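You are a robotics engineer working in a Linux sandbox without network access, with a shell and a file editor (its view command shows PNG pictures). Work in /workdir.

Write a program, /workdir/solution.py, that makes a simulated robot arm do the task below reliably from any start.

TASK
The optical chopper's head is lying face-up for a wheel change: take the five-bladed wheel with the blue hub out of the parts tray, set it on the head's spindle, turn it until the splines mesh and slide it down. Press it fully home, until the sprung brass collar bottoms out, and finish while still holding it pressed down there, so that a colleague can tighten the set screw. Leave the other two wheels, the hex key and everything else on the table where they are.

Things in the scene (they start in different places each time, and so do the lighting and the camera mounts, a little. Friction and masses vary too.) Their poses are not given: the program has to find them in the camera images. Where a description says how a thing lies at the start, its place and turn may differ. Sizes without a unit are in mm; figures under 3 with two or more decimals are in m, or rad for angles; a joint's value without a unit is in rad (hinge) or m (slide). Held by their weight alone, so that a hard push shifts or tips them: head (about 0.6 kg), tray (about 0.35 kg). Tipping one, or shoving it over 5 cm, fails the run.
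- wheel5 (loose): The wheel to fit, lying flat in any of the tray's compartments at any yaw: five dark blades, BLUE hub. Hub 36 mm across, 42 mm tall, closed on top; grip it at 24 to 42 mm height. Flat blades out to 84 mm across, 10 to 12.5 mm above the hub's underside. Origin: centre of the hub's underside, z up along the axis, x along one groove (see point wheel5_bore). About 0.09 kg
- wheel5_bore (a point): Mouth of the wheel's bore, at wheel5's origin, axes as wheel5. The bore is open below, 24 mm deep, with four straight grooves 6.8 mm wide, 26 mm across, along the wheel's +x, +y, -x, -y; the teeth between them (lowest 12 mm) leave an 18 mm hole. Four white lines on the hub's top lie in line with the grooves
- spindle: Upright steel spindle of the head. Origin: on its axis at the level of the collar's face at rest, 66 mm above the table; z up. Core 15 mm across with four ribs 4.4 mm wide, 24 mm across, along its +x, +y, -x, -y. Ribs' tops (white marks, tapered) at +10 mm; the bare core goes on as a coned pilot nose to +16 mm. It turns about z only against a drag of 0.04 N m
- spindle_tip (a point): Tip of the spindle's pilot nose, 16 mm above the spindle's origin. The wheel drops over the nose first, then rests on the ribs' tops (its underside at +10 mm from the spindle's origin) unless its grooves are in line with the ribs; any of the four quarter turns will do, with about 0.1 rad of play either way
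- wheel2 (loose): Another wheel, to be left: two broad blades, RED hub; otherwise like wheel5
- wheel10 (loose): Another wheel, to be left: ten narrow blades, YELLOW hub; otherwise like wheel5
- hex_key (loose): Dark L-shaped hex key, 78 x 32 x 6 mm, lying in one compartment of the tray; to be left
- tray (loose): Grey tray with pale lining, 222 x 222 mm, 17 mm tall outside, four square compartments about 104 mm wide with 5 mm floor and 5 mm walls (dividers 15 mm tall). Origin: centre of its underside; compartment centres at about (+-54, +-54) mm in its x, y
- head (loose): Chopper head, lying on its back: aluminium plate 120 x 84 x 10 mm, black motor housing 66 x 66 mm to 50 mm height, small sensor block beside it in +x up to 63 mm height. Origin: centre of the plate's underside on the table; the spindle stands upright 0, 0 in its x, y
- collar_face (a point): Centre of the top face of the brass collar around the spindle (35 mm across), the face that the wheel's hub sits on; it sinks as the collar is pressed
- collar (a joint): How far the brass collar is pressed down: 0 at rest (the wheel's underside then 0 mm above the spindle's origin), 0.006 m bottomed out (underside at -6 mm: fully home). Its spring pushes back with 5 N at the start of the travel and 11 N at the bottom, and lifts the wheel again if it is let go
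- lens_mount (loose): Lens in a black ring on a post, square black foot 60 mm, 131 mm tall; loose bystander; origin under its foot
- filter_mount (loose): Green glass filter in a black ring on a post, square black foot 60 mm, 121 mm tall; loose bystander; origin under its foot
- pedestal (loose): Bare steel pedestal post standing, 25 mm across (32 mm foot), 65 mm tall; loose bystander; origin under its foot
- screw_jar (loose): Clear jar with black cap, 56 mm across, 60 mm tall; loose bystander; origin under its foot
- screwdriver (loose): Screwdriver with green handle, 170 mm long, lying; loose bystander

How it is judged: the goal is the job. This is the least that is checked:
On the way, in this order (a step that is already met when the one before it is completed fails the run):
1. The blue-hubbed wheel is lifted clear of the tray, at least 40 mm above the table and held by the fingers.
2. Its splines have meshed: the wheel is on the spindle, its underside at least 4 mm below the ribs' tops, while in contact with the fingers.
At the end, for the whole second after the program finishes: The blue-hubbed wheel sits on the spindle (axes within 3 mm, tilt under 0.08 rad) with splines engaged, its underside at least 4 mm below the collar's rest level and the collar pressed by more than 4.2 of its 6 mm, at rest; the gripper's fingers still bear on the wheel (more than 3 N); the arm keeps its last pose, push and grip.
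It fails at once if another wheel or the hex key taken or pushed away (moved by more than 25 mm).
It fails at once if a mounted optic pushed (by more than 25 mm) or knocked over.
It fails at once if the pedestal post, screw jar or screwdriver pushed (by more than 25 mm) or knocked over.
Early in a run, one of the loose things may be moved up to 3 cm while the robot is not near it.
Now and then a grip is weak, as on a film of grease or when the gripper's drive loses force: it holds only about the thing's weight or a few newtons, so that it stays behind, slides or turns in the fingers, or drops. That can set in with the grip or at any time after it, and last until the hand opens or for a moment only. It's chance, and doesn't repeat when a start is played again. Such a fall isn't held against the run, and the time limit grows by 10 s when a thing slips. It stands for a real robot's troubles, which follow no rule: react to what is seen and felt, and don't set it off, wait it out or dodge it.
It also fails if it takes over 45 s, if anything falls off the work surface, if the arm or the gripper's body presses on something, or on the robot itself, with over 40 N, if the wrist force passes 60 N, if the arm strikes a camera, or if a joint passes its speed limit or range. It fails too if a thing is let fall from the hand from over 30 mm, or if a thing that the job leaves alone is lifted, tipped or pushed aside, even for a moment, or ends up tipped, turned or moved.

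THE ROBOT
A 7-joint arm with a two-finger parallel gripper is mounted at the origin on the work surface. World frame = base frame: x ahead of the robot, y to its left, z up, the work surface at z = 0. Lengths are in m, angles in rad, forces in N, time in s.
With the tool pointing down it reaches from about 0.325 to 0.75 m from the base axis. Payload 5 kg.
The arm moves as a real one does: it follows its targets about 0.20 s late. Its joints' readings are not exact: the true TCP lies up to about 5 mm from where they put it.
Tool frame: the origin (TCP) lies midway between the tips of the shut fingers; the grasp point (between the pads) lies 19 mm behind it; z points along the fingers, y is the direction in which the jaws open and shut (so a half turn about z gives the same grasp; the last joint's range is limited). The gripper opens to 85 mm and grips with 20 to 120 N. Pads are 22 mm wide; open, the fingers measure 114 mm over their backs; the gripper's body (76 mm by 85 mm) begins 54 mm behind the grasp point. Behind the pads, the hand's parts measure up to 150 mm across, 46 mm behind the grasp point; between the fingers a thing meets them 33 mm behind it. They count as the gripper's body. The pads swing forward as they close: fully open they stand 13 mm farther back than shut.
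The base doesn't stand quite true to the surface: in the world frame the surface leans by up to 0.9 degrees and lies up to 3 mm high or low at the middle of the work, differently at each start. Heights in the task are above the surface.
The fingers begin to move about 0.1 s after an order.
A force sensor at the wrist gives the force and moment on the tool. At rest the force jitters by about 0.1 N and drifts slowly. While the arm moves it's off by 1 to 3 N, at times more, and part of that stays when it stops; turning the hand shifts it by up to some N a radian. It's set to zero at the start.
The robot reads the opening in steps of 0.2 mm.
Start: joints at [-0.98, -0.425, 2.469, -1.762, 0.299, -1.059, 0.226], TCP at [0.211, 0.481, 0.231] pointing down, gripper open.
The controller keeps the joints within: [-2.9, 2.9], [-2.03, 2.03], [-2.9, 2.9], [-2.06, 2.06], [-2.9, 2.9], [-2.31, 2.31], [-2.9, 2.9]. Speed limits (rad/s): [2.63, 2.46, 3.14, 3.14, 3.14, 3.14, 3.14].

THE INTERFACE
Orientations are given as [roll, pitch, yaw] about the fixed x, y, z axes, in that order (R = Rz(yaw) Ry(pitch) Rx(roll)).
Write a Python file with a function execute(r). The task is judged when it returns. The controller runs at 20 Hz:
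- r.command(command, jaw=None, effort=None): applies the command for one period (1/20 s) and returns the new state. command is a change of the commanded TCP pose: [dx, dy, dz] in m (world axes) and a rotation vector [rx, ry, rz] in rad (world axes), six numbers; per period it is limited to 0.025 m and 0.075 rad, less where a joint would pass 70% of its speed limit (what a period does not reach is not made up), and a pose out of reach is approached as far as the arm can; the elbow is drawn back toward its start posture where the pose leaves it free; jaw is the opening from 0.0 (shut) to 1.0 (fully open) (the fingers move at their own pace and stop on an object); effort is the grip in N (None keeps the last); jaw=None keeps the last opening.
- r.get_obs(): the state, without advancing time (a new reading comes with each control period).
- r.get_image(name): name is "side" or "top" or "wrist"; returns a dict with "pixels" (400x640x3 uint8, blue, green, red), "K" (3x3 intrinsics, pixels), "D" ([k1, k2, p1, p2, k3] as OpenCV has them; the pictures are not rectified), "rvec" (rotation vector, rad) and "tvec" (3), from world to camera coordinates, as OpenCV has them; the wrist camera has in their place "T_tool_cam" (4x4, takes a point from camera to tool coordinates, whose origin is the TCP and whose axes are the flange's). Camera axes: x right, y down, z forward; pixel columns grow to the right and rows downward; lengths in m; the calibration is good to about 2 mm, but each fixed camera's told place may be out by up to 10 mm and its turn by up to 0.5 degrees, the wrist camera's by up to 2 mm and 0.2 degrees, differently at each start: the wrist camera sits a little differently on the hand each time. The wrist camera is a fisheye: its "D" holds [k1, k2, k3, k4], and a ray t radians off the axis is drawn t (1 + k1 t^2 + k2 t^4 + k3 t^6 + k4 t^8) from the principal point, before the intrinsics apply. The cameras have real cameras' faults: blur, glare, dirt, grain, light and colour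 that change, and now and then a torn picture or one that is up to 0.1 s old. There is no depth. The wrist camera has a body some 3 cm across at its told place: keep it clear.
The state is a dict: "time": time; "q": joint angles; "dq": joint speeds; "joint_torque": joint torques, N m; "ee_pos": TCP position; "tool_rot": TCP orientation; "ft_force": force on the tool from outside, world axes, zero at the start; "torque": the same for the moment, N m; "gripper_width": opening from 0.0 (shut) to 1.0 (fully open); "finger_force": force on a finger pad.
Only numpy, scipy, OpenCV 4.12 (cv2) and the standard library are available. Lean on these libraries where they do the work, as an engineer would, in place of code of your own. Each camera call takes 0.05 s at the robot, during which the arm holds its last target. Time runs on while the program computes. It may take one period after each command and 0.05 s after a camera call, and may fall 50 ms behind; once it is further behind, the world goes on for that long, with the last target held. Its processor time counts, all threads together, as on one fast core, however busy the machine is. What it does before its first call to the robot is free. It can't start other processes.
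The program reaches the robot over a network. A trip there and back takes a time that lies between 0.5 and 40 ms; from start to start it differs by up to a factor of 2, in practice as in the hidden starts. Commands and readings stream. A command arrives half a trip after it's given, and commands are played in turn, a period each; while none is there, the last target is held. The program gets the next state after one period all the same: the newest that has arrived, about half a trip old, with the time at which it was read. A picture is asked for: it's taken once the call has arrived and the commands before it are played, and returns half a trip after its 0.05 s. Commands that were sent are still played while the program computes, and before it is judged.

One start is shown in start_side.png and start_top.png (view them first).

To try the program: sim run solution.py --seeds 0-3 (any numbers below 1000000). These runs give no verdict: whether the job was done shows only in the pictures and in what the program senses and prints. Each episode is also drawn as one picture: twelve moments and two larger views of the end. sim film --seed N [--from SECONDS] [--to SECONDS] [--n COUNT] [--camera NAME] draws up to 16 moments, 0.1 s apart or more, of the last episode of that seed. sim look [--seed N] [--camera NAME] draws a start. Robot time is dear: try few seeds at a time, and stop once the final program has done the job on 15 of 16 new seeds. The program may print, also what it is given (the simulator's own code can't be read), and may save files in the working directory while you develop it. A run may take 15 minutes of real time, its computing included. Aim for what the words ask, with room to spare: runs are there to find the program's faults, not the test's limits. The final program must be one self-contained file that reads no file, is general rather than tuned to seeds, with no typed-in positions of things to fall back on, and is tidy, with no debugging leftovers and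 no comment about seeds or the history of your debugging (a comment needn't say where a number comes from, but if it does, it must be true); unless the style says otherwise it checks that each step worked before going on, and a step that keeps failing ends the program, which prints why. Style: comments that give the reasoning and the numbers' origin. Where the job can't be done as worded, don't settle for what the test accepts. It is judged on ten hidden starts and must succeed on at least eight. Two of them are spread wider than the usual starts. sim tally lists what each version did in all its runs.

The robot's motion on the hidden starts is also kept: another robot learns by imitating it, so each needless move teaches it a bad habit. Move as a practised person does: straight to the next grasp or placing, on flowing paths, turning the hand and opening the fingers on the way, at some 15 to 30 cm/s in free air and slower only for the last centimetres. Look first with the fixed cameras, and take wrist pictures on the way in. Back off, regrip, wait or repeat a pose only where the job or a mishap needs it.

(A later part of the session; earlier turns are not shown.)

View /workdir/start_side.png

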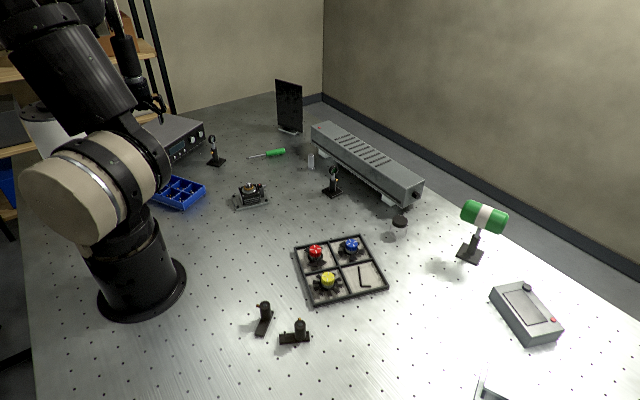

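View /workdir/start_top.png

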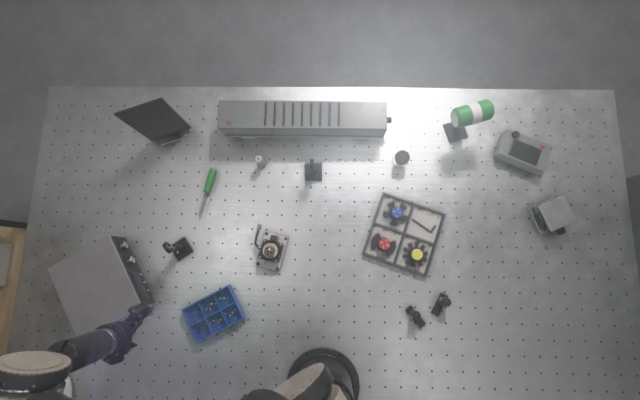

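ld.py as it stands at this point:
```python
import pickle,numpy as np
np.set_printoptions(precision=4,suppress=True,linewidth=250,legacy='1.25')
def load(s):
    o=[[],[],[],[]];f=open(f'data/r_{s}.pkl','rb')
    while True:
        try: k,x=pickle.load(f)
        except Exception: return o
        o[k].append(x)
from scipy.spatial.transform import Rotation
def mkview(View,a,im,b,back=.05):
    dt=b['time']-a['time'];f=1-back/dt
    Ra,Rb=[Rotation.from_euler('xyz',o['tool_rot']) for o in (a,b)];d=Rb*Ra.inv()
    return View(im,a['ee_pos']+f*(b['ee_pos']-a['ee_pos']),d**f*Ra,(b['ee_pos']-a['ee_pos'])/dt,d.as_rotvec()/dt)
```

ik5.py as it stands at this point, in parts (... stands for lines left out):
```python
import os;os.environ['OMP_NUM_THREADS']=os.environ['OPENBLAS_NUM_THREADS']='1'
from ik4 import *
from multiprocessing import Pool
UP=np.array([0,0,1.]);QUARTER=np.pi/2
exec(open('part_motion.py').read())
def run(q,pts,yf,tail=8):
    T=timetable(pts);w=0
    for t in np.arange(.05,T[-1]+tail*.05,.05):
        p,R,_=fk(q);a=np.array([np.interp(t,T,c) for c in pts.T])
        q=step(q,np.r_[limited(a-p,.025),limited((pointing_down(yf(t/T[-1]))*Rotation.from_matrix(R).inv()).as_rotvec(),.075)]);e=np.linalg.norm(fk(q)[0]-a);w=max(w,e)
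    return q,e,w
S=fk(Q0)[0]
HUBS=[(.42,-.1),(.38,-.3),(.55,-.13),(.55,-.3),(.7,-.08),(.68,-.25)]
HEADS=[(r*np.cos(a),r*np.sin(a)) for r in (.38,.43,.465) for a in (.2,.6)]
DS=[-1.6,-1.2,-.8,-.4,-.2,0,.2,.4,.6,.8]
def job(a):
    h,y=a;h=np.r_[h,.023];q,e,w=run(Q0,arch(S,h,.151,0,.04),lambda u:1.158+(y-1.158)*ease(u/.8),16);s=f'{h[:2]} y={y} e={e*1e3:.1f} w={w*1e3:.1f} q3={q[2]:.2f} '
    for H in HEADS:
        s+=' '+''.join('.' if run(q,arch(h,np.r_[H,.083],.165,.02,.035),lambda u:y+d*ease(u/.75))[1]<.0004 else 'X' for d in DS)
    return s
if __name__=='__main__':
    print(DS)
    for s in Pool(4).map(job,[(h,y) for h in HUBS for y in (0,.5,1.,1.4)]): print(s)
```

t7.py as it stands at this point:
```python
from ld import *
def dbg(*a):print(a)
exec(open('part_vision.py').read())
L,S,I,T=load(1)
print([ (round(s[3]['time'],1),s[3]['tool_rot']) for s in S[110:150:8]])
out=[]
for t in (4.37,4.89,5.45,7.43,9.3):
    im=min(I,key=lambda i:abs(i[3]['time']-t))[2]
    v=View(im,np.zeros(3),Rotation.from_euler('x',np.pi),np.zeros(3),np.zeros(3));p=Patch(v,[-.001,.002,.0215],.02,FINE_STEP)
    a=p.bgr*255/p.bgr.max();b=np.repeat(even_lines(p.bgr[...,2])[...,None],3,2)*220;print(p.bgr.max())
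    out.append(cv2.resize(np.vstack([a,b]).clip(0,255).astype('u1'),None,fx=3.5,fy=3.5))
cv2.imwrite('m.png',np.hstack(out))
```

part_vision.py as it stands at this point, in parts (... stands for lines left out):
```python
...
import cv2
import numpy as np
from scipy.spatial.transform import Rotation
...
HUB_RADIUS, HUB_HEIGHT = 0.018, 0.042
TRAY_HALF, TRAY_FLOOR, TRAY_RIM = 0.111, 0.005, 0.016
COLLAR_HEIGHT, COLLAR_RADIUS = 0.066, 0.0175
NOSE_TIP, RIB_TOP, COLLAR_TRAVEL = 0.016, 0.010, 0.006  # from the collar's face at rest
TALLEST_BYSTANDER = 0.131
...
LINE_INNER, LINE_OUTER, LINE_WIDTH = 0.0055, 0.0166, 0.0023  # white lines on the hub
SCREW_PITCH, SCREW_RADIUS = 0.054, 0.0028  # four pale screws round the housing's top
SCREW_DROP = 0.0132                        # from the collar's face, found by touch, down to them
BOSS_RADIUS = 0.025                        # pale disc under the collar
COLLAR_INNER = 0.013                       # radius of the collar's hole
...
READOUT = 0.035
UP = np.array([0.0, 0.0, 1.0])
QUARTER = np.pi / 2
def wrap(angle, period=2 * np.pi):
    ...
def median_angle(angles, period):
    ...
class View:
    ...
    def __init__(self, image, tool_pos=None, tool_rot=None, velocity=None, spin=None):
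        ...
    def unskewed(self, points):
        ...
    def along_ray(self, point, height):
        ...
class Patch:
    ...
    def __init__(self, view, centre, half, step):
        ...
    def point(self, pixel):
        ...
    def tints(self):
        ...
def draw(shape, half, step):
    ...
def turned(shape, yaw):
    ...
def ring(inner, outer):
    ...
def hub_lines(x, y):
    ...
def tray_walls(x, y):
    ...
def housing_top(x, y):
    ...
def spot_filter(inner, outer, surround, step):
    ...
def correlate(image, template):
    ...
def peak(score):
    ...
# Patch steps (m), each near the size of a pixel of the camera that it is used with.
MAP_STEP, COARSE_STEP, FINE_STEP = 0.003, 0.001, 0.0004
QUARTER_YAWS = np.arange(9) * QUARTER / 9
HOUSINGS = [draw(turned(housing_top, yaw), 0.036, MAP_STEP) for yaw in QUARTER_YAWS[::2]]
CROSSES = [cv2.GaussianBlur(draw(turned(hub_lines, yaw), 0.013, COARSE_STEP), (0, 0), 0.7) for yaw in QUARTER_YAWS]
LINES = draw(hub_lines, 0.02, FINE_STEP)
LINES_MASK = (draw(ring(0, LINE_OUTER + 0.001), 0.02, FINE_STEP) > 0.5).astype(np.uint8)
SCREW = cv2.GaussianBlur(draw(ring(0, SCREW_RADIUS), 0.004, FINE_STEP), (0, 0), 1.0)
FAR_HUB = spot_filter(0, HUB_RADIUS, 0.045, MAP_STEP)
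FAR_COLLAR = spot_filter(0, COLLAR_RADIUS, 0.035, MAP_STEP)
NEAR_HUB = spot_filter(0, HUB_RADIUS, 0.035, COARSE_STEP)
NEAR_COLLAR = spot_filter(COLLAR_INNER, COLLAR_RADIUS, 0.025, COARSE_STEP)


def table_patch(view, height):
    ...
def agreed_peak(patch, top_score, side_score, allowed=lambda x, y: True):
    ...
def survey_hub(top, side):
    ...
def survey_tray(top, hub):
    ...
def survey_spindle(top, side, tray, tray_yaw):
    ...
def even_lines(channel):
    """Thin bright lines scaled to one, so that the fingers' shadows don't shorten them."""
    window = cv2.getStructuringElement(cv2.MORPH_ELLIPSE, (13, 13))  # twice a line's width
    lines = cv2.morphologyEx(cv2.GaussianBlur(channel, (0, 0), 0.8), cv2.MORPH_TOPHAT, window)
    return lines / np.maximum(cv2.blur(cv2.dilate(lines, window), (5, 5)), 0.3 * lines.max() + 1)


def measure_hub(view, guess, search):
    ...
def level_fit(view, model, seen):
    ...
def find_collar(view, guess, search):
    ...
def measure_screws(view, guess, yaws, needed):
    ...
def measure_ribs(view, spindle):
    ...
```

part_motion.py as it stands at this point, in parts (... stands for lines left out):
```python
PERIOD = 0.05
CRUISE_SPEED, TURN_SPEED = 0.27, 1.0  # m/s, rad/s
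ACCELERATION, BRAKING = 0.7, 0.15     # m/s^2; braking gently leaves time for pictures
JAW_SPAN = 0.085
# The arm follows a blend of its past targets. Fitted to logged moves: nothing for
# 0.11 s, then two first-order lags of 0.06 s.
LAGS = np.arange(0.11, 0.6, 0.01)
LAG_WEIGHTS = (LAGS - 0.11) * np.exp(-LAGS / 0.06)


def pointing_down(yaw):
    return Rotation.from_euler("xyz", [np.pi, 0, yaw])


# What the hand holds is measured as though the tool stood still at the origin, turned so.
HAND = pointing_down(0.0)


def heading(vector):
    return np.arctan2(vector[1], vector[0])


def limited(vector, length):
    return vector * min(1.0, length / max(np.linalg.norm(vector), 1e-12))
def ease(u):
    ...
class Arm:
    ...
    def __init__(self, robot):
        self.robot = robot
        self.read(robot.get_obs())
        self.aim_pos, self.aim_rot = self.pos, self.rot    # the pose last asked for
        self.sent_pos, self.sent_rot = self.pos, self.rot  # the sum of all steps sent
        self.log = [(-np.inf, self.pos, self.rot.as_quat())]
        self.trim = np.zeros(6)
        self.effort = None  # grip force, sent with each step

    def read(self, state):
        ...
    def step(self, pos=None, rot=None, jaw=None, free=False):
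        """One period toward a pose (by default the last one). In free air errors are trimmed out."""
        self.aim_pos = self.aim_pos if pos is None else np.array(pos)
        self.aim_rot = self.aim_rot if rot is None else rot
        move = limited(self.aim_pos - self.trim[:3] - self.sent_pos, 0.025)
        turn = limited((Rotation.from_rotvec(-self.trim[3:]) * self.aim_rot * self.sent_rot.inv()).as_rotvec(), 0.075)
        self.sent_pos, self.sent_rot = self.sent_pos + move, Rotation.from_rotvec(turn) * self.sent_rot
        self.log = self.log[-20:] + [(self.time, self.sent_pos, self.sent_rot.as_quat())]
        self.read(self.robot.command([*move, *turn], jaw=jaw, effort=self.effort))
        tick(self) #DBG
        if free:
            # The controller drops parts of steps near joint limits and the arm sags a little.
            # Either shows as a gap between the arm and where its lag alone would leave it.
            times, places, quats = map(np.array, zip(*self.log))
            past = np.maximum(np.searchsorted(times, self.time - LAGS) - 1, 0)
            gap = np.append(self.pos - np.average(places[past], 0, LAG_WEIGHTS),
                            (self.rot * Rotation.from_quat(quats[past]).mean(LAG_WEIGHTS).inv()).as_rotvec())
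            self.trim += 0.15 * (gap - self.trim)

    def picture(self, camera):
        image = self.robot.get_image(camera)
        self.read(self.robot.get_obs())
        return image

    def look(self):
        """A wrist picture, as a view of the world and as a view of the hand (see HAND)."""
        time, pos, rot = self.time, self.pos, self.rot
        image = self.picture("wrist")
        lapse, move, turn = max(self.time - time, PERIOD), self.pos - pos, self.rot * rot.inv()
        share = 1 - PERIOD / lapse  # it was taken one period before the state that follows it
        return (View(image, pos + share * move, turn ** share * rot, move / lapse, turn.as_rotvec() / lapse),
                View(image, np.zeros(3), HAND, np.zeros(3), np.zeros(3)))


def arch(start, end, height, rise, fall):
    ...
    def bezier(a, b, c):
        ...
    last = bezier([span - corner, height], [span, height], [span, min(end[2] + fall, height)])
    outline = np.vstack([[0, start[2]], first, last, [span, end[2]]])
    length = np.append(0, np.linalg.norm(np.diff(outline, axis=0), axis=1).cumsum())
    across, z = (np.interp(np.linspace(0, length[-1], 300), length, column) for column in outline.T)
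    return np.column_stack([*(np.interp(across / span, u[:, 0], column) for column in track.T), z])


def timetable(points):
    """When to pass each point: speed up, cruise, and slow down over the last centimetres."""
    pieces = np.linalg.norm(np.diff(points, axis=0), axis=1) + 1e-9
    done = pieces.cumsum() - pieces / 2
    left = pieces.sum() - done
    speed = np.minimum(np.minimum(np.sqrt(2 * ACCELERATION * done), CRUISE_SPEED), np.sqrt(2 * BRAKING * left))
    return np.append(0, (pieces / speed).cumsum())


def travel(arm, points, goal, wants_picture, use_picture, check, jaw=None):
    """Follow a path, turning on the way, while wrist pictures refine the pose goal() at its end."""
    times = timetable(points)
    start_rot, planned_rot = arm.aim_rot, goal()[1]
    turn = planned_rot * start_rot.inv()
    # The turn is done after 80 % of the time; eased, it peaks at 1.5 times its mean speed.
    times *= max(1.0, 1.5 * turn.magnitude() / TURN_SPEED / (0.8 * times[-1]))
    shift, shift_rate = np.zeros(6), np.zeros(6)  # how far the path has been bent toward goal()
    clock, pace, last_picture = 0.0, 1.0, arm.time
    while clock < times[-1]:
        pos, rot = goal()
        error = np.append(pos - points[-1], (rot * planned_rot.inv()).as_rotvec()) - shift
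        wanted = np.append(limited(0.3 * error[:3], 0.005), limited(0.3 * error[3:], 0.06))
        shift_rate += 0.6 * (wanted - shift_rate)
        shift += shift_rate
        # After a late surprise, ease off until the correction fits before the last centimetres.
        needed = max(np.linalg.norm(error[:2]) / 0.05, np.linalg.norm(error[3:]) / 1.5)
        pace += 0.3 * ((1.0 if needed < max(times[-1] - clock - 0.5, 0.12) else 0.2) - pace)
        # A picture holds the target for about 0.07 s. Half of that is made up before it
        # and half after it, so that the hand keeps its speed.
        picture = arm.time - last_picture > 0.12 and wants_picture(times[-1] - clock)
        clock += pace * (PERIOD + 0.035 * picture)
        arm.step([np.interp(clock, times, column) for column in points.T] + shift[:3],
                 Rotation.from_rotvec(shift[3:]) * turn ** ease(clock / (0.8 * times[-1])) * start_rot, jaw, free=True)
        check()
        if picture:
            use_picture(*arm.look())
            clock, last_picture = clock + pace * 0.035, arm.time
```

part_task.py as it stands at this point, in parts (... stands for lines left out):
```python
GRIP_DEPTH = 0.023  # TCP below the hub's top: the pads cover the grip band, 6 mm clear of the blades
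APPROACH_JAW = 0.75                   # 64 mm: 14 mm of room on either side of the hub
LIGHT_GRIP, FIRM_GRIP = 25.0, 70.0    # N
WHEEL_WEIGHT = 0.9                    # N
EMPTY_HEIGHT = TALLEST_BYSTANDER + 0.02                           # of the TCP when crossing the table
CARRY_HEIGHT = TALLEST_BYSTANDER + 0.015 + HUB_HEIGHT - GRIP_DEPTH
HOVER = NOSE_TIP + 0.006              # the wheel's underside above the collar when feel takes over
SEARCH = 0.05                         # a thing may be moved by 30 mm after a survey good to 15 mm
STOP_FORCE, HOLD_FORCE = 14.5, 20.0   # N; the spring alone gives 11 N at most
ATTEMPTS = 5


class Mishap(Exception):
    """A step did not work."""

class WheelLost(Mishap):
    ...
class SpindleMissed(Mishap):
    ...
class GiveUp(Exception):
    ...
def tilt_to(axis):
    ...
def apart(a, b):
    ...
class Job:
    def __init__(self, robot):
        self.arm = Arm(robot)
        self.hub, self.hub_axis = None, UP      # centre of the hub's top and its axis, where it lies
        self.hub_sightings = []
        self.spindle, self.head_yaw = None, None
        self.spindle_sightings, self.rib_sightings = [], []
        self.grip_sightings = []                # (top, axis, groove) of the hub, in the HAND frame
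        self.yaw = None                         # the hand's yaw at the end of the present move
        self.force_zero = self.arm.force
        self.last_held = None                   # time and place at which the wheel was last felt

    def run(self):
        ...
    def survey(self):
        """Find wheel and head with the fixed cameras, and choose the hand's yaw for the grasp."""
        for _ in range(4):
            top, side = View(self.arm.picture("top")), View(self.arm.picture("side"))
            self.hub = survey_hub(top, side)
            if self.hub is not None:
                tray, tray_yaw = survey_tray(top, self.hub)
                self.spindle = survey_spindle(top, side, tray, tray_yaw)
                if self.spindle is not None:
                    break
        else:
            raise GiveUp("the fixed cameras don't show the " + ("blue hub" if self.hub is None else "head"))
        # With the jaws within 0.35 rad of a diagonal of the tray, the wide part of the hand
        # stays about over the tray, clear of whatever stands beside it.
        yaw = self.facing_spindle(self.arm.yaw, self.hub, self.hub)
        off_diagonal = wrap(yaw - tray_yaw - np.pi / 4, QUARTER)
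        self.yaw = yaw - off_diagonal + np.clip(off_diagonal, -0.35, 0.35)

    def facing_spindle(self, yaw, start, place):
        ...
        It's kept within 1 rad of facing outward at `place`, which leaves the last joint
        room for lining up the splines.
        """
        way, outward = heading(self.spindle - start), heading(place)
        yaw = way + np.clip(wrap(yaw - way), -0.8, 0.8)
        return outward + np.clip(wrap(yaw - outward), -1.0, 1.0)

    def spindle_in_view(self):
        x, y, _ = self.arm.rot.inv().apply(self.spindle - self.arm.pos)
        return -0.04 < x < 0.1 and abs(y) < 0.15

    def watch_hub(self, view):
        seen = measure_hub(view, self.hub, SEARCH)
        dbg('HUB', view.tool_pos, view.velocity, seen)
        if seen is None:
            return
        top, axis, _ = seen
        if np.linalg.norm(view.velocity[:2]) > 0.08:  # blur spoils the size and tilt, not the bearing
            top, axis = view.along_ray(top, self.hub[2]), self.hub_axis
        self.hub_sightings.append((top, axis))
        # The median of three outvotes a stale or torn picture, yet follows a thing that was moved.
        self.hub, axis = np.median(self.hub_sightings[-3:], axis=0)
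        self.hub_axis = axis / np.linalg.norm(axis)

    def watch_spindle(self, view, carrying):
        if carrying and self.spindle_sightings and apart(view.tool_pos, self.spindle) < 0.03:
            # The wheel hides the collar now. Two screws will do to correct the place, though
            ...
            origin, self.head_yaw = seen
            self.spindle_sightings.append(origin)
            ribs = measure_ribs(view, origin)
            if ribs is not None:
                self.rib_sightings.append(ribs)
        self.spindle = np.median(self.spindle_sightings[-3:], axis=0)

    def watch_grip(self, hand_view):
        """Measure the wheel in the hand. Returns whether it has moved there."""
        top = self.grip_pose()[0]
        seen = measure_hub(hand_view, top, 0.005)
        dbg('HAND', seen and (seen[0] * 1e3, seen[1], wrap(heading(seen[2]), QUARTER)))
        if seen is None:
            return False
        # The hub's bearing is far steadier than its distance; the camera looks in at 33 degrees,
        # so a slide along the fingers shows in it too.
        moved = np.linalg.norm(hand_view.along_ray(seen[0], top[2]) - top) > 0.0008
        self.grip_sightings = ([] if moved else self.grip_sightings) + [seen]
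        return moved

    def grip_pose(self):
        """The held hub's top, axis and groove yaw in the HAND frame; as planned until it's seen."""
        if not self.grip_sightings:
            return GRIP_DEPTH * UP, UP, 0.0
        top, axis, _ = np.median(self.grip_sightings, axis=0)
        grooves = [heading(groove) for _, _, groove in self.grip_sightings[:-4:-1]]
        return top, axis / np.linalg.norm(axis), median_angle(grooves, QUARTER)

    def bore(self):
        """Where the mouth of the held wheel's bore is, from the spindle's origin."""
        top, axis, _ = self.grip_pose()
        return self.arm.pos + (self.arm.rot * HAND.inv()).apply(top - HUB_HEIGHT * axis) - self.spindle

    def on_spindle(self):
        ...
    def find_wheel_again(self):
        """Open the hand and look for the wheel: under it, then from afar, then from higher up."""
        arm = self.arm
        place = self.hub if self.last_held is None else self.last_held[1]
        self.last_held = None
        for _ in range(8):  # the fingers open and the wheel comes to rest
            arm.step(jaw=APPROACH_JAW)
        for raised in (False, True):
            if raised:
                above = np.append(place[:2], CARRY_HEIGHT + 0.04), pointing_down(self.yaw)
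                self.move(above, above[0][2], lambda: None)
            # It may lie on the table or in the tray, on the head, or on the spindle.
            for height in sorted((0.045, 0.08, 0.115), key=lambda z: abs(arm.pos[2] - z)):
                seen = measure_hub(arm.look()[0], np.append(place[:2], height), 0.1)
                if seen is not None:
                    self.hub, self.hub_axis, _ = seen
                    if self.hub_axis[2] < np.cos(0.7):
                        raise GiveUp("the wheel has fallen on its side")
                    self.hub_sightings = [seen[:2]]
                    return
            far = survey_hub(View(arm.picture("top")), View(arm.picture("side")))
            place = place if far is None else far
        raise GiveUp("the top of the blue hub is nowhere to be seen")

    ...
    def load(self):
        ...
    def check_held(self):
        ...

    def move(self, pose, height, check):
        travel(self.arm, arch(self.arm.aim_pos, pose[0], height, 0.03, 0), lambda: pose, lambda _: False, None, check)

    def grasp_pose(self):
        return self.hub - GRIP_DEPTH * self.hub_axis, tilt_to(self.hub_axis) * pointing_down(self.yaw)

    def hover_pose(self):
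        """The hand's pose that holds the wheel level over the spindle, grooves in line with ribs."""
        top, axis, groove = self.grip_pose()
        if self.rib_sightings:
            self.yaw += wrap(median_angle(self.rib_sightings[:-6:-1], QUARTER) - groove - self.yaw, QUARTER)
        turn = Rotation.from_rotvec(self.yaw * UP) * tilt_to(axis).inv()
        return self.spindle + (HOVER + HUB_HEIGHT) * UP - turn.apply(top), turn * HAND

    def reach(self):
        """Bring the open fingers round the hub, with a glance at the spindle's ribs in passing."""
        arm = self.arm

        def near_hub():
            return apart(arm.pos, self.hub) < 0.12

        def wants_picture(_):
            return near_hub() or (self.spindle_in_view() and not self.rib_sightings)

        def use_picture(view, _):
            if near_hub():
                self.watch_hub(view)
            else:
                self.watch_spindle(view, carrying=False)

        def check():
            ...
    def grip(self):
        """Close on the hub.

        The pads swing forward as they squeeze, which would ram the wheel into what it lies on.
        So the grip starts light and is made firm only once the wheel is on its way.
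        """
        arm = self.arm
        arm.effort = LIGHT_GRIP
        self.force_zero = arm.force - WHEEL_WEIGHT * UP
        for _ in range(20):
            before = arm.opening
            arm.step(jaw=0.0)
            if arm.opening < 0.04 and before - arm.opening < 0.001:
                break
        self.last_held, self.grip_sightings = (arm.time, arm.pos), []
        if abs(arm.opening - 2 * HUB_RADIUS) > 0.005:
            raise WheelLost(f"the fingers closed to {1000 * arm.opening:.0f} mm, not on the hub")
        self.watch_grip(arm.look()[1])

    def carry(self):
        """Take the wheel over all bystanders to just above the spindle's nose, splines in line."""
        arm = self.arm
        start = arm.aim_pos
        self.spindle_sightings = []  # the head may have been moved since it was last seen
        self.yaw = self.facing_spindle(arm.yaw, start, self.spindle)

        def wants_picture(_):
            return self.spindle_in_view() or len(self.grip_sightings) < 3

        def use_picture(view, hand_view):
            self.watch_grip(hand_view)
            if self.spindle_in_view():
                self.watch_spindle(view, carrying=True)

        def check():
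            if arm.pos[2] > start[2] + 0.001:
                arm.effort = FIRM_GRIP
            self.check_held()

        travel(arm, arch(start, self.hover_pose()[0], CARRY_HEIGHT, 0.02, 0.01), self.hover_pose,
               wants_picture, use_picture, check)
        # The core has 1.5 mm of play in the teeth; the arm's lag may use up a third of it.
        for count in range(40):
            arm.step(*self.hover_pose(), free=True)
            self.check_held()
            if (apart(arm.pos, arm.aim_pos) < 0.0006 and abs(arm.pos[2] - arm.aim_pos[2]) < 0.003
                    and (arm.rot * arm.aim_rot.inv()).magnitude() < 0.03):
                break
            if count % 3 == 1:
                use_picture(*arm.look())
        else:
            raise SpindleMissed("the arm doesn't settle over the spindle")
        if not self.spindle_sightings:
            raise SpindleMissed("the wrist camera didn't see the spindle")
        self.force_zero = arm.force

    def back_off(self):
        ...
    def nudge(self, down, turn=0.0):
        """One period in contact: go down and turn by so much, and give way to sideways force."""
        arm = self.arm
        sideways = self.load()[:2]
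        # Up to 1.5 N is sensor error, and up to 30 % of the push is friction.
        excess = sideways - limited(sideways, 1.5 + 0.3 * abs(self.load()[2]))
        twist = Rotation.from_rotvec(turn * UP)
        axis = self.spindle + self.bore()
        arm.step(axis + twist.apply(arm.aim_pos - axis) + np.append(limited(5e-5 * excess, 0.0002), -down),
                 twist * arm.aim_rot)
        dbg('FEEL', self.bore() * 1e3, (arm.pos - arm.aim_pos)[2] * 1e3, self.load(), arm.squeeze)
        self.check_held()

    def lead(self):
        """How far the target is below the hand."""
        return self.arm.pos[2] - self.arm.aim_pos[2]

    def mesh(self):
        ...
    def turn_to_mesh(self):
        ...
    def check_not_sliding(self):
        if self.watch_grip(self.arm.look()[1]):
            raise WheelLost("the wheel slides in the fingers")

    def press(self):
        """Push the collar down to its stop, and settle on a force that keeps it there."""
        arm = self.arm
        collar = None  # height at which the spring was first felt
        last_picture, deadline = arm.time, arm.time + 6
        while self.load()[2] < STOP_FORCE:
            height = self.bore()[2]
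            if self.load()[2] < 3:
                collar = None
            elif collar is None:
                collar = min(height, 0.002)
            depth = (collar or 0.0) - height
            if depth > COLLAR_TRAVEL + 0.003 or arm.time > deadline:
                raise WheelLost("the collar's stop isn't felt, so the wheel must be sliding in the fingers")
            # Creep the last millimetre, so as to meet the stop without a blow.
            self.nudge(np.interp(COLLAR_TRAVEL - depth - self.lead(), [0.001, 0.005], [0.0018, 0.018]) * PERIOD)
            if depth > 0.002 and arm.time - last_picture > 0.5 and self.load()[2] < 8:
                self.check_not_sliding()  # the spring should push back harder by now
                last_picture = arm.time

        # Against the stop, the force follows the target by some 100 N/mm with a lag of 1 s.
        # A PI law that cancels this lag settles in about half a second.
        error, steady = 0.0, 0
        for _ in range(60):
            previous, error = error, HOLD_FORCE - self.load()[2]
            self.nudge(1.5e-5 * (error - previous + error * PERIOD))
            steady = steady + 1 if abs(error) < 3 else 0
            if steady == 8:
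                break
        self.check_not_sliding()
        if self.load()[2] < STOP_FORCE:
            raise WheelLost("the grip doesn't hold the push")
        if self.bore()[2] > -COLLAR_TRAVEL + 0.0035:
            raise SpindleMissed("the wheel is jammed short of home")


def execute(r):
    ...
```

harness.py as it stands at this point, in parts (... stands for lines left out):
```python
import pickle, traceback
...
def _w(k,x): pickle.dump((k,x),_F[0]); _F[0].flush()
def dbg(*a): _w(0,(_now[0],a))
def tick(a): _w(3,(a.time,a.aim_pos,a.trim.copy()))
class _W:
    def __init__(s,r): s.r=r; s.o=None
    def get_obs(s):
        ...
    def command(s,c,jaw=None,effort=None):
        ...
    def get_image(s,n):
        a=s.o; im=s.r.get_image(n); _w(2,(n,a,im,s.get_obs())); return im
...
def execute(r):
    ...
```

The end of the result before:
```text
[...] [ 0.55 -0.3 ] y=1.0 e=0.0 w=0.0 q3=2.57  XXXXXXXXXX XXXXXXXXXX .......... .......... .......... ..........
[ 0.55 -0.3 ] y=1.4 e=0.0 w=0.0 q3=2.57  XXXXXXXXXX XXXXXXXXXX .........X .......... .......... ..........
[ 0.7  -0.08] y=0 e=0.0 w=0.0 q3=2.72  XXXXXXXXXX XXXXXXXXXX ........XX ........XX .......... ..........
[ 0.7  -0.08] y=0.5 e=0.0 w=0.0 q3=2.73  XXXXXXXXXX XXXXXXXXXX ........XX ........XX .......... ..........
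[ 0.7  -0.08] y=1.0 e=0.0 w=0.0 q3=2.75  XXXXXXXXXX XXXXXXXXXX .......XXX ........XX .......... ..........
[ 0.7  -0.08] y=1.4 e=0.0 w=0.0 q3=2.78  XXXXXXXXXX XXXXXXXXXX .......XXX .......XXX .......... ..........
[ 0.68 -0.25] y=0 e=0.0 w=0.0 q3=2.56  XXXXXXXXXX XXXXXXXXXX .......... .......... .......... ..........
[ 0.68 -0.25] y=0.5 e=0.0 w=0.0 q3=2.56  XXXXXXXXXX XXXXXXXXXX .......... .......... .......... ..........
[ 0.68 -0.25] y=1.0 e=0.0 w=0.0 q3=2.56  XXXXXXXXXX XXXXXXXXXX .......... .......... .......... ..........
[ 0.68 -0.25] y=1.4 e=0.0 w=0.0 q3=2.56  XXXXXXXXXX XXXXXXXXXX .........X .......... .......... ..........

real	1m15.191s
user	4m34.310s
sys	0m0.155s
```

```bash
cd /workdir; sed -i 's/e=np.linalg.norm(fk(q)\[0\]-a)/p,R,_=fk(q);e=np.linalg.norm(p-a)+.373*np.linalg.norm(R[:2,2])/; s/(.38,.43,.465)/(.415,.44,.46,.475)/; s/for a in (.2,.6)/for a in (.45,)/;s/<.0004/<.001/; s/for y in (0,.5,1.,1.4)/for y in (0,.5,1.)/' ik5.py; python3 ik5.py; python3 - <<'E'
from ik5 import *
for z in (.023,.083):
  for az in (.4,-.2,-.6):
    for r in (.45,.43,.41,.39,.37,.33):
        q,e,w=run(Q0,arch(S,np.r_[r*np.cos(az),r*np.sin(az),z],.151,0,.04),lambda u:1.158+(.5-1.158)*ease(u/.8),16);print(z,az,r,q.round(2),round(e*1e3,1))
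E
```

```text
[-1.6, -1.2, -0.8, -0.4, -0.2, 0, 0.2, 0.4, 0.6, 0.8]
[ 0.42 -0.1 ] y=0 e=0.0 w=0.0 q3=1.41  .......... .......... .......... ..........
[ 0.42 -0.1 ] y=0.5 e=0.0 w=0.0 q3=1.41  .......... .......... .......... ..........
[ 0.42 -0.1 ] y=1.0 e=0.0 w=0.7 q3=1.41  .......... .......... .......... ..........
[ 0.38 -0.3 ] y=0 e=0.0 w=0.0 q3=2.62  .......... .......... .......... ..........
[ 0.38 -0.3 ] y=0.5 e=0.0 w=0.0 q3=2.62  .......... .......... .......... ..........
[ 0.38 -0.3 ] y=1.0 e=0.0 w=0.0 q3=2.62  .......... .......... .......... ..........
[ 0.55 -0.13] y=0 e=0.0 w=0.0 q3=2.71  .......... .......... .......... ..........
[ 0.55 -0.13] y=0.5 e=0.0 w=0.0 q3=2.74  .......... .......... .......... ..........
[ 0.55 -0.13] y=1.0 e=0.0 w=0.0 q3=2.78  ........XX ........XX .......... ..........
[ 0.55 -0.3 ] y=0 e=0.0 w=0.0 q3=2.57  .......... .......... .......... ..........
[ 0.55 -0.3 ] y=0.5 e=0.0 w=0.0 q3=2.57  .......... .......... .......... ..........
[ 0.55 -0.3 ] y=1.0 e=0.0 w=0.0 q3=2.57  .......... .......... .......... ..........
[ 0.7  -0.08] y=0 e=0.0 w=0.0 q3=2.72  ........XX ........XX .......... ..........
[ 0.7  -0.08] y=0.5 e=0.0 w=0.0 q3=2.73  ........XX ........XX .......... ..........
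[ 0.7  -0.08] y=1.0 e=0.0 w=0.0 q3=2.75  ........XX ........XX .......... ..........
[ 0.68 -0.25] y=0 e=0.0 w=0.0 q3=2.56  .......... .......... .......... ..........
[ 0.68 -0.25] y=0.5 e=0.0 w=0.0 q3=2.56  .......... .......... .......... ..........
[ 0.68 -0.25] y=1.0 e=0.0 w=0.0 q3=2.56  .......... .......... .......... ..........
0.023 0.4 0.45 [-1.69 -0.99  2.31 -2.06  1.23 -0.72 -0.72] 0.0
0.023 0.4 0.43 [-1.76 -2.01  1.35 -2.06  1.88 -1.96 -1.07] 0.0
0.023 0.4 0.41 [-1.78 -2.03  1.31 -2.06  1.88 -2.   -1.07] 18.8
0.023 0.4 0.39 [-1.79 -2.03  1.29 -2.06  1.87 -2.02 -1.07] 38.1
0.023 0.4 0.37 [-1.8  -2.03  1.26 -2.06  1.86 -2.05 -1.08] 57.3
0.023 0.4 0.33 [-1.96 -2.03  0.95 -2.06  1.76 -2.31 -1.15] 102.9
0.023 -0.2 0.45 [-2.29 -0.99  2.31 -2.06  1.23 -0.72 -1.32] 0.0
0.023 -0.2 0.43 [-2.36 -2.01  1.35 -2.06  1.88 -1.96 -1.67] 0.0
0.023 -0.2 0.41 [-2.38 -2.03  1.31 -2.06  1.88 -2.   -1.67] 18.8
0.023 -0.2 0.39 [-2.39 -2.03  1.29 -2.06  1.87 -2.02 -1.67] 38.1
0.023 -0.2 0.37 [-2.4  -2.03  1.26 -2.06  1.86 -2.05 -1.68] 57.3
0.023 -0.2 0.33 [-2.56 -2.03  0.95 -2.06  1.76 -2.31 -1.75] 102.9
0.023 -0.6 0.45 [-2.69 -0.99  2.31 -2.06  1.23 -0.72 -1.72] 0.0
0.023 -0.6 0.43 [-2.76 -2.01  1.35 -2.06  1.88 -1.96 -2.07] 0.0
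0.023 -0.6 0.41 [-2.78 -2.03  1.31 -2.06  1.88 -2.   -2.07] 18.8
0.023 -0.6 0.39 [-2.79 -2.03  1.29 -2.06  1.87 -2.02 -2.07] 38.1
0.023 -0.6 0.37 [-2.8  -2.03  1.26 -2.06  1.86 -2.05 -2.08] 57.3
0.023 -0.6 0.33 [-2.9  -2.03  0.95 -2.06  1.76 -2.31 -2.1 ] 105.0
0.083 0.4 0.45 [-1.61 -0.89  2.17 -2.06  1.08 -0.82 -0.61] 0.0
0.083 0.4 0.43 [-1.64 -1.52  1.62 -2.06  1.55 -1.51 -1.06] 0.0
0.083 0.4 0.41 [-1.86 -1.99  1.11 -2.06  1.77 -2.15 -1.12] 0.0
0.083 0.4 0.39 [-1.92 -2.03  1.01 -2.06  1.78 -2.25 -1.13] 14.7
0.083 0.4 0.37 [-1.96 -2.03  0.95 -2.06  1.76 -2.31 -1.15] 32.0
0.083 0.4 0.33 [-1.96 -2.03  0.95 -2.06  1.76 -2.31 -1.15] 68.3
0.083 -0.2 0.45 [-2.21 -0.89  2.17 -2.06  1.08 -0.82 -1.21] 0.0
0.083 -0.2 0.43 [-2.24 -1.52  1.62 -2.06  1.55 -1.51 -1.66] 0.0
0.083 -0.2 0.41 [-2.46 -1.99  1.11 -2.06  1.77 -2.15 -1.72] 0.0
0.083 -0.2 0.39 [-2.52 -2.03  1.01 -2.06  1.78 -2.25 -1.73] 14.7
0.083 -0.2 0.37 [-2.56 -2.03  0.95 -2.06  1.76 -2.31 -1.75] 32.0
0.083 -0.2 0.33 [-2.56 -2.03  0.95 -2.06  1.76 -2.31 -1.75] 68.3
0.083 -0.6 0.45 [-2.61 -0.89  2.17 -2.06  1.08 -0.82 -1.61] 0.0
0.083 -0.6 0.43 [-2.64 -1.52  1.62 -2.06  1.55 -1.51 -2.06] 0.0
0.083 -0.6 0.41 [-2.86 -1.99  1.11 -2.06  1.77 -2.15 -2.12] 0.0
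0.083 -0.6 0.39 [-2.9  -2.03  1.03 -2.06  1.79 -2.24 -2.12] 15.8
0.083 -0.6 0.37 [-2.9  -2.03  1.01 -2.06  1.78 -2.26 -2.11] 34.5
0.083 -0.6 0.33 [-2.9  -2.03  0.94 -2.06  1.76 -2.31 -2.1 ] 71.3
```

```bash
cd /workdir; cat > ed.py <<'E'
class F:
    def __init__(s,n): s.n=n; s.s=open(n).read()
    def r(s,a,b):
        assert s.s.count(a)==1,(s.s.count(a),a); s.s=s.s.replace(a,b); return s
    def cut(s,a,b,new):
        i=s.s.index(a);j=s.s.index(b,i);s.s=s.s[:i]+new+s.s[j:]; return s
    def w(s): open(s.n,'w').write(s.s)
E
python3 - <<'E'
from ed import F
f=F('part_vision.py')
f.r("    return lines / np.maximum(cv2.blur(cv2.dilate(lines, window), (5, 5)), 0.3 * lines.max() + 1)\n",
"""    level = cv2.dilate(lines * LINES_CORE, window)  # from well inside the rim, clear of the background
    level = cv2.blur(np.where(LINES_CORE > 0, level, cv2.dilate(level, window)), (5, 5))
    return np.minimum(lines / np.maximum(level, 0.2 * level.max() + 1), 1)
""")
f.r("SCREW = cv2","LINES_CORE = draw(ring(0, LINE_OUTER - 0.0015), 0.02, FINE_STEP)\nSCREW = cv2")
f.w()

f=F('part_motion.py')
f.cut("def pointing_down","def heading",'''def yawed(yaw):
    return Rotation.from_rotvec(yaw * UP)


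def leaning(lean):
    """The tool pointing down at zero yaw, but with the wrist leant over toward the camera's side."""
    return Rotation.from_euler("xyz", [np.pi, lean, 0])


''')
f.cut("        if free:\n","    def picture",'''        times, places, quats = map(np.array, zip(*self.log))
        past = np.maximum(np.searchsorted(times, self.time - LAGS) - 1, 0)
        lagged = np.average(places[past], 0, LAG_WEIGHTS)
        self.pending = self.sent_pos - lagged
        if free:
            # The controller drops parts of steps near joint limits and the arm sags a little.
            # Either shows as a gap between the arm and where its lag alone would leave it.
            lagged_rot = Rotation.from_quat(quats[past]).mean(LAG_WEIGHTS)
            gap = np.append(self.pos - lagged, (self.rot * lagged_rot.inv()).as_rotvec())
            self.trim += 0.15 * (gap - self.trim)

''')
f.r("        self.trim = np.zeros(6)\n        self.effort = None  # grip force, sent with each step\n","""        self.pending = np.zeros(3)                         # motion sent but not yet made
        self.trim = np.zeros(6)                            # how far the arm ends up from what was sent
        self.effort = None                                 # grip force, sent with each step
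""")
f.r('''    def look(self):
        """A wrist picture, as a view of the world and as a view of the hand (see HAND)."""''','''    def look(self):
        """A view through the wrist camera."""''')
f.cut("        return (View(image, pos","\n\ndef arch","        return View(image, pos + share * move, turn ** share * rot, move / lapse, turn.as_rotvec() / lapse)\n")
f.r("use_picture(*arm.look())","use_picture(arm.look())").r("last_picture > 0.12 and wants_picture(times[-1] - clock)","last_picture > 0.07 and wants_picture(arm.time - last_picture)")
f.r("def timetable(",'''def strain(place, yaw, lean):
    """How awkward it is for the arm to have its TCP at a place; about 1 where it starts to matter.

    From logged joints: the wrist is 0.373 m behind the TCP and the shoulder 0.363 m up. With
    the two under 0.49 m apart the elbow is at its limit and has to swing out, under 0.43 m
    it can't get there at all, and at 0.75 m it's straight. A lean moves the wrist outward.
    The last joint is near its middle when the hand's yaw faces away from the base.
    """
    out = 0.373 * np.sin(lean)
    radius = np.hypot(place[0] + out * np.cos(yaw), place[1] + out * np.sin(yaw))
    stretch = np.hypot(radius, place[2] + 0.373 * np.cos(lean) - 0.363)
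    return (beyond(0.495, stretch, 0.02) + beyond(stretch, 0.73, 0.01)
            + beyond(abs(wrap(yaw - heading(place))), 1.5, 0.3))


def beyond(value, limit, scale):
    """A cost that is 0 up to the limit and 1 at `scale` past it."""
    return (np.maximum(value - limit, 0) / scale) ** 2


def timetable(''')
f.w()

f=F('part_task.py')
f.cut("        self.grip_sightings = []     ","        self.force_zero = self.arm.force",'''        self.tray, self.tray_yaw = None, None
        self.yaw = self.arm.yaw                 # the hand's yaw at the end of the present move
        self.fitting_yaw = None                 # and as planned for the spindle
        # The held wheel is measured in the hand frame: as though the TCP stood at the origin,
        # with the grip's lean and no yaw.
        self.hand = leaning(0.0)
        self.grip_sightings = []                # (top, axis, groove) of the hub, in the hand frame
        self.expected_grip = None               # the same, from where the hub was seen to lie
''')
f.r("        self.hub_sightings = []\n","        self.hub_sightings = []                 # (top, axis, groove)\n")
f.r('''fixed cameras, and choose the hand's yaw for the grasp."""''','''fixed cameras."""''')
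f.cut("                tray, tray_yaw = survey_tray","    def spindle_in_view",'''                self.tray, self.tray_yaw = survey_tray(top, self.hub)
                self.spindle = survey_spindle(top, side, self.tray, self.tray_yaw)
                if self.spindle is not None:
                    return self.plan_grasp([0.0], reluctance=0.2)
        raise GiveUp("the fixed cameras don't show the " + ("blue hub" if self.hub is None else "head"))

    def plan_grasp(self, turns, reluctance):
        """Choose the grip's yaw and lean, and one of the turns that take it to the fitting yaw.

        A round hub can be gripped at any yaw, and with the hand leant about the jaws' axis.
        """
        yaw, lean, turn = np.meshgrid(self.yaw + np.arange(-50, 51) * 0.05, np.arange(13) * 0.025, turns)
        bearing = wrap(heading(self.spindle - self.hub) - yaw - turn)
        camera = (self.hub - self.tray) @ [1, 1j, 0] + 0.1 * np.exp(1j * yaw)
        overhang = turned(lambda x, y: np.maximum(abs(x), abs(y)), self.tray_yaw)(camera.real, camera.imag) - TRAY_HALF
        cost = (strain(self.hub - GRIP_DEPTH * UP, yaw, lean)
                + strain(self.spindle + (HUB_HEIGHT - GRIP_DEPTH) * UP, yaw + turn, lean)
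                # No more leaning and turning than is of use.
                + lean / 0.15 + reluctance * (yaw - self.yaw) ** 2 + 0.5 * turn ** 2
                # The camera has to lead on the way to the spindle, or the wheel hides it.
                + 0.2 * bearing ** 2 + beyond(abs(bearing), 1.3, 0.15)
                # With the jaws near a diagonal of the tray, the wide part of the hand stays over it.
                + beyond(abs(wrap(yaw - self.tray_yaw - np.pi / 4, QUARTER)), 0.35, 0.6)
                # A lean over 0.1 rad brings the camera down near the height of the mounted optics.
                + (overhang > 0.02) * beyond(lean, 0.1, 0.04))
        best = cost.argmin()
        self.yaw, self.fitting_yaw, self.hand = yaw.flat[best], (yaw + turn).flat[best], leaning(lean.flat[best])
        dbg('PLAN', self.yaw, lean.flat[best], self.fitting_yaw, bearing.flat[best], cost.min())

''')
f.r("        top, axis, _ = seen\n","        top, axis, groove = seen\n").r("self.hub_sightings.append((top, axis))","self.hub_sightings.append((top, axis, groove))")
f.r("        self.hub, axis = np.median","        self.hub, axis, _ = np.median")
f.r("        self.hub_axis = axis / np.linalg.norm(axis)\n","""        self.hub_axis = axis / np.linalg.norm(axis)
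        if len(self.hub_sightings) == 1 and self.rib_sightings:  # now the turn that meshes is known
            turn = wrap(self.rib_sightings[-1] - heading(groove), QUARTER)
            self.plan_grasp([turn - QUARTER, turn, turn + QUARTER], reluctance=3.0)
""")
f.cut("    def watch_grip","        seen = measure_hub(hand_view",'''    def watch_grip(self, view):
        """Measure the wheel in the hand. Returns whether it has moved there."""
        top = self.grip_pose()[0]
        hand_view = View(view.image, np.zeros(3), self.hand, np.zeros(3), np.zeros(3))
''')
f.r("        moved = np.linalg.norm(hand_view.along_ray(seen[0], top[2]) - top) > 0.0008","        moved = bool(self.grip_sightings) and apart(hand_view.along_ray(seen[0], top[2]), top) > 0.0008")
f.cut('''        """The held hub's top''',"    def bore",'''        """The held hub's top, axis and groove yaw in the hand frame."""
        sightings = self.grip_sightings or [self.expected_grip]
        top, axis, _ = np.median(sightings, axis=0)
        axis = axis / np.linalg.norm(axis) if len(sightings) > 2 else UP  # one odd picture can feign a tilt
        return top, axis, median_angle([heading(groove) for _, _, groove in sightings[:-4:-1]], QUARTER)

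''')
f.r("HAND.inv()","self.hand.inv()").r("pointing_down(self.yaw)\n                self.move","yawed(self.yaw) * self.hand\n                self.move").r("[seen[:2]]","[seen]")
f.cut("        return self.hub - GRIP_DEPTH * self.hub_axis","    def hover_pose",'''        """The hand's pose with the hub's axis through the middle of where the pads touch."""
        rot = tilt_to(self.hub_axis) * yawed(self.yaw) * self.hand
        return self.hub + GRIP_DEPTH / 2 * (rot.apply([0, 0, 1]) - self.hub_axis), rot

''')
f.cut("            self.yaw += wrap(median","    def reach",'''            nearest = wrap(median_angle(self.rib_sightings[:-6:-1], QUARTER) - groove - self.yaw, QUARTER)
            turns = nearest + QUARTER * np.array([-1, 0, 1])
            lean = self.hand.as_euler("xyz")[1]
            self.yaw += turns[(strain(self.spindle, self.yaw + turns, lean) + 2 * turns ** 2).argmin()]
        turn = yawed(self.yaw) * tilt_to(axis).inv()
        return self.spindle + (HOVER + HUB_HEIGHT) * UP - turn.apply(top), turn * self.hand

''')
f.r("def use_picture(view, _):","def use_picture(view):").r("def use_picture(view, hand_view):\n            self.watch_grip(hand_view)","def use_picture(view):\n            self.watch_grip(view)")
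f.r("        self.watch_grip(arm.look()[1])\n","""        to_hand = self.hand * arm.rot.inv()
        top = to_hand.apply(self.hub - arm.pos) * [1, 0, 1]  # the fingers centre it between them
        self.expected_grip = top, UP, to_hand.apply(self.hub_sightings[-1][2])
        self.watch_grip(arm.look())
""")
f.r("self.yaw = self.facing_spindle(arm.yaw, start, self.spindle)","self.yaw, self.fitting_yaw = arm.yaw if self.fitting_yaw is None else self.fitting_yaw, None")
f.r("""def wants_picture(_):
            return self.spindle_in_view() or len(self.grip_sightings) < 3""","""def wants_picture(since):
            return self.spindle_in_view() or since > 0.37""")
f.r("use_picture(*arm.look())","use_picture(arm.look())").r("self.arm.look()[1]","self.arm.look()").r("arm.look()[0]","arm.look()")
f.r("twist = Rotation.from_rotvec(turn * UP)","twist = yawed(turn)")
f.r('''"""How far the target is below the hand."""
        return self.arm.pos[2] - self.arm.aim_pos[2]''','''"""How much farther down the lagging arm would go if no more steps were sent."""
        return -self.arm.pending[2]''')
f.r("[0.0018, 0.018]","[0.0015, 0.018]")
f.cut("        # Against the stop","        self.check_not_sliding()\n        if self.load()[2] < STOP",'''        # Take back most of the motion still on its way. Against the stop, the force follows the
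        # target by some 100 N/mm with a lag of about 1 s, which suits a gentle PI law.
        self.nudge(-0.7 * self.lead())
        errors = [HOLD_FORCE - self.load()[2]] * 2
        for _ in range(50):
            self.nudge(1.2e-5 * (errors[-1] - errors[-2]) + 3e-5 * errors[-1] * PERIOD)
            errors.append(HOLD_FORCE - self.load()[2])
            if len(errors) > 8 and np.ptp(errors[-6:]) < 1.5 and abs(errors[-1]) < 4:
                break
''')
f.r("14.5, 20.0 ","14.5, 22.0 ")
f.w()
f=F('harness.py').r("_w(2,(n,a,im,s.get_obs()))","_F[0].tell()<8e7 and _w(2,(n,a,im,s.get_obs()))");f.w()
E
cat > t9.py <<'E'
from ld import *
D={}
def dbg(k,*a): D[k]=a
exec(open('part_vision.py').read())
for s in (1,2):
    for _,a,im,b in load(s)[2][7:19]:
        v=View(im,np.zeros(3),Rotation.from_euler('x',np.pi),np.zeros(3),np.zeros(3));m=measure_hub(v,np.array([0,0,.022]),.005)
        print(b['time'],m and m[0]*1e3,D.get('axis'),D.get('ecc'))
exec(open('part_motion.py').read());exec(open('part_task.py').read())
for h,tr in (((.40,-.1),(.46,-.15)),((.44,-.1),(.5,-.15)),((.55,-.13),(.6,-.18)),((.7,-.08),(.65,-.13)),((.44,-.36),(.44,-.28))):
  for H in ((.39,.12),(.42,.2),(.55,.2),(.68,.2)):
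    o=''
    for t in (None,-.6,0,.7):
        j=Job.__new__(Job);j.hub=np.r_[h,.047];j.tray=np.r_[tr,0];j.tray_yaw=heading(j.tray-j.hub)+.785;j.spindle=np.r_[H,.066];j.yaw=1.158;j.plan_grasp([0],.2)
        if t is not None: j.plan_grasp([t-QUARTER,t,t+QUARTER],3)
        o+=' | %5.2f %.2f %5.2f b%5.2f c%4.1f'%D['PLAN']
    print(h,H,o)
E
python3 t9.py
```

```text
4.0833 [-2.4298 -0.9968  1.8808] (array([ 0.0564, -0.0352,  0.9978]),) (0.2118827998638153, 0.9566200098607158)
4.3667 [ 0.0561 -0.5489 19.1193] (array([ 0.0454, -0.0283,  0.9986]),) (0.21375708281993866, 0.9585979659043338)
4.8917 [-2.7869  2.2632 19.2628] (array([ 0.0804, -0.059 ,  0.995 ]),) (0.23036067187786102, 0.9356900827345486)
5.1667 [-2.9197  2.304  19.0481] (array([ 0.0715, -0.0456,  0.9964]),) (0.23031002283096313, 0.9491858137444832)
5.45 [-0.8092  1.9207 22.0045] (array([ 0.0266, -0.0011,  0.9996]),) (0.21259091794490814, 0.9532488602563731)
6.8833 [-0.7295  1.8932 21.9381] (array([ 0.0107, -0.0025,  0.9999]),) (0.22605744004249573, 0.9787745230029281)
7.1583 [-1.0343  1.9353 21.4723] (array([0.0045, 0.003 , 1.    ]),) (0.22395622730255127, 0.9824461095069336)
7.4333 [-0.4076  1.8231 22.4465] (array([ 0.0127, -0.0074,  0.9999]),) (0.22344903647899628, 0.9832731391475688)
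7.7167 [-0.9679  1.9227 21.6028] (array([0.0025, 0.0024, 1.    ]),) (0.23205231130123138, 0.9848475690356743)
8.0 [-1.1867  1.9658 21.2804] (array([-0.0016,  0.0053,  1.    ]),) (0.23476256430149078, 0.9884573263176579)
8.175 [-1.2001  1.9723 21.2616] (array([-0.0024,  0.0054,  1.    ]),) (0.23797287046909332, 0.9880816118946943)
8.4 [-1.234   1.9772 21.2116] (array([-0.0024,  0.006 ,  1.    ]),) (0.2388046681880951, 0.9870212900880806)
4.675 [-0.5423 -0.8519 18.3661] (array([0.0064, 0.0022, 1.    ]),) (0.23829074203968048, 0.9878929052171821)
5.1917 [-1.5736  0.3591 20.9789] (array([0.0114, 0.0074, 0.9999]),) (0.23834218084812164, 0.9806630994496537)
5.4583 [-1.7596  0.3867 20.5764] (array([0.0128, 0.0108, 0.9999]),) (0.23608364164829254, 0.9867885696938963)
5.725 [-1.3869  0.3332 20.8747] (array([0.0124, 0.0134, 0.9998]),) (0.21339653432369232, 0.9864421812208286)
7.4917 [-1.3856  0.3082 20.8493] (array([0.0082, 0.0132, 0.9999]),) (0.21207739412784576, 0.9791077873995214)
7.7583 [-1.5579  0.3392 20.5607] (array([0.0071, 0.0132, 0.9999]),) (0.2279856950044632, 0.9787791467318241)
8.025 [-1.5306  0.327  20.6099] (array([0.0064, 0.011 , 0.9999]),) (0.24206332862377167, 0.9813467392704611)
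8.2833 [-1.1648  0.2473 21.1968] (array([0.0029, 0.0001, 1.    ]),) (0.23584796488285065, 0.9834441207196724)
8.55 [-1.3489  0.267  20.9397] (array([ 0.0024, -0.0022,  1.    ]),) (0.23828646540641785, 0.9857439896651103)
14.4167 [-1.4076  0.2661 20.9543] (array([0.0097, 0.0051, 0.9999]),) (0.24737179279327393, 0.9841551589586677)
(0.4, -0.1) (0.39, 0.12)  |  0.41 0.25  0.41 b 1.21 c 2.2 |  0.26 0.30  1.23 b 0.39 c 2.9 |  0.41 0.25  0.41 b 1.21 c 2.1 |  0.41 0.28  1.11 b 0.51 c 2.2
(0.4, -0.1) (0.42, 0.2)  |  0.41 0.25  0.41 b 1.10 c 2.1 |  0.36 0.25  1.33 b 0.18 c 2.3 |  0.41 0.25  0.41 b 1.10 c 2.0 |  0.41 0.25  1.11 b 0.40 c 2.1
(0.4, -0.1) (0.55, 0.2)  |  0.41 0.25  0.41 b 0.70 c 2.0 |  0.36 0.25  1.33 b-0.22 c 2.3 |  0.41 0.25  0.41 b 0.70 c 1.9 |  0.36 0.25  1.06 b 0.05 c 2.0
(0.4, -0.1) (0.68, 0.2)  | -0.49 0.10 -0.49 b 1.31 c 8.1 |  0.71 0.28  1.68 b-0.86 c 8.1 |  0.06 0.20  1.63 b-0.81 c 4.5 | -0.54 0.23  1.73 b-0.91 c 4.3
(0.44, -0.1) (0.39, 0.12)  |  0.76 0.23  0.76 b 1.04 c 1.8 |  0.31 0.30  1.28 b 0.52 c 3.5 |  0.76 0.23  0.76 b 1.04 c 1.7 |  0.51 0.30  1.21 b 0.59 c 2.6
(0.44, -0.1) (0.42, 0.2)  |  0.51 0.12  0.51 b 1.13 c 1.3 |  0.46 0.12  1.43 b 0.21 c 1.4 |  0.46 0.12  0.46 b 1.18 c 1.2 |  0.46 0.12  1.16 b 0.48 c 1.2
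(0.44, -0.1) (0.55, 0.2)  |  0.46 0.12  0.46 b 0.76 c 1.1 |  0.41 0.12  1.38 b-0.16 c 1.4 |  0.46 0.12  0.46 b 0.76 c 1.0 |  0.46 0.12  1.16 b 0.06 c 1.2
(0.44, -0.1) (0.68, 0.2)  | -0.39 0.08 -0.39 b 1.29 c 2.3 | -0.34 0.05  0.63 b 0.27 c 2.3 | -0.39 0.08 -0.39 b 1.29 c 1.9 | -0.34 0.05  0.36 b 0.54 c 2.2
(0.55, -0.13) (0.39, 0.12)  |  0.86 0.23  0.86 b 1.28 c 2.0 |  0.31 0.30  1.28 b 0.86 c 3.8 |  0.86 0.23  0.86 b 1.28 c 1.9 |  0.51 0.30  1.21 b 0.93 c 2.9
(0.55, -0.13) (0.42, 0.2)  |  1.11 0.05  1.11 b 0.84 c 0.6 |  1.26 0.05  0.66 b 1.29 c 1.0 |  1.11 0.05  1.11 b 0.84 c 0.6 |  0.91 0.08  1.61 b 0.34 c 1.1
(0.55, -0.13) (0.55, 0.2)  |  1.16 0.00  1.16 b 0.41 c 0.0 |  1.16 0.00  0.56 b 1.01 c 0.4 |  1.16 0.00  1.16 b 0.41 c 0.0 |  1.11 0.00  1.81 b-0.24 c 0.3
(0.55, -0.13) (0.68, 0.2)  |  1.16 0.00  1.16 b 0.04 c 0.0 |  1.16 0.00  0.56 b 0.64 c 0.3 |  1.16 0.00  1.16 b 0.04 c 0.0 |  1.11 0.00  1.81 b-0.61 c 0.3
(0.7, -0.08) (0.39, 0.12)  |  1.21 0.12  1.21 b 1.36 c 7.4 |  1.71 0.12  1.11 b 1.46 c10.0 |  1.21 0.12  1.21 b 1.36 c 7.4 |  0.66 0.12  1.36 b 1.21 c10.1
(0.7, -0.08) (0.42, 0.2)  |  1.16 0.05  1.16 b 1.20 c 0.7 |  1.01 0.00  1.98 b 0.38 c 1.6 |  1.16 0.05  1.16 b 1.20 c 0.7 |  0.96 0.08  1.66 b 0.70 c 1.2
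(0.7, -0.08) (0.55, 0.2)  |  1.21 0.00  1.21 b 0.85 c 0.2 |  1.36 0.00  0.76 b 1.30 c 0.7 |  1.21 0.00  1.21 b 0.85 c 0.2 |  1.16 0.00  1.86 b 0.20 c 0.3
(0.7, -0.08) (0.68, 0.2)  |  1.16 0.00  1.16 b 0.48 c 0.0 |  1.21 0.00  0.61 b 1.03 c 0.4 |  1.16 0.00  1.16 b 0.48 c 0.0 |  1.11 0.00  1.81 b-0.17 c 0.3
(0.44, -0.36) (0.39, 0.12)  |  0.46 0.20  0.46 b 1.22 c 1.8 |  0.16 0.28  1.13 b 0.55 c 2.7 |  0.41 0.20  0.41 b 1.27 c 1.7 |  0.31 0.25  1.01 b 0.67 c 2.2
(0.44, -0.36) (0.42, 0.2)  |  0.46 0.05  0.46 b 1.15 c 0.7 |  0.36 0.05  1.33 b 0.28 c 1.0 |  0.46 0.05  0.46 b 1.15 c 0.6 |  0.41 0.05  1.11 b 0.50 c 0.7
(0.44, -0.36) (0.55, 0.2)  |  0.46 0.00  0.46 b 0.92 c 0.3 |  0.41 0.00  1.38 b-0.00 c 0.5 |  0.46 0.00  0.46 b 0.92 c 0.2 |  0.41 0.00  1.11 b 0.27 c 0.3
(0.44, -0.36) (0.68, 0.2)  |  0.46 0.00  0.46 b 0.71 c 0.2 |  0.41 0.00  1.38 b-0.21 c 0.5 |  0.41 0.00  0.41 b 0.76 c 0.1 |  0.41 0.00  1.11 b 0.06 c 0.3
```

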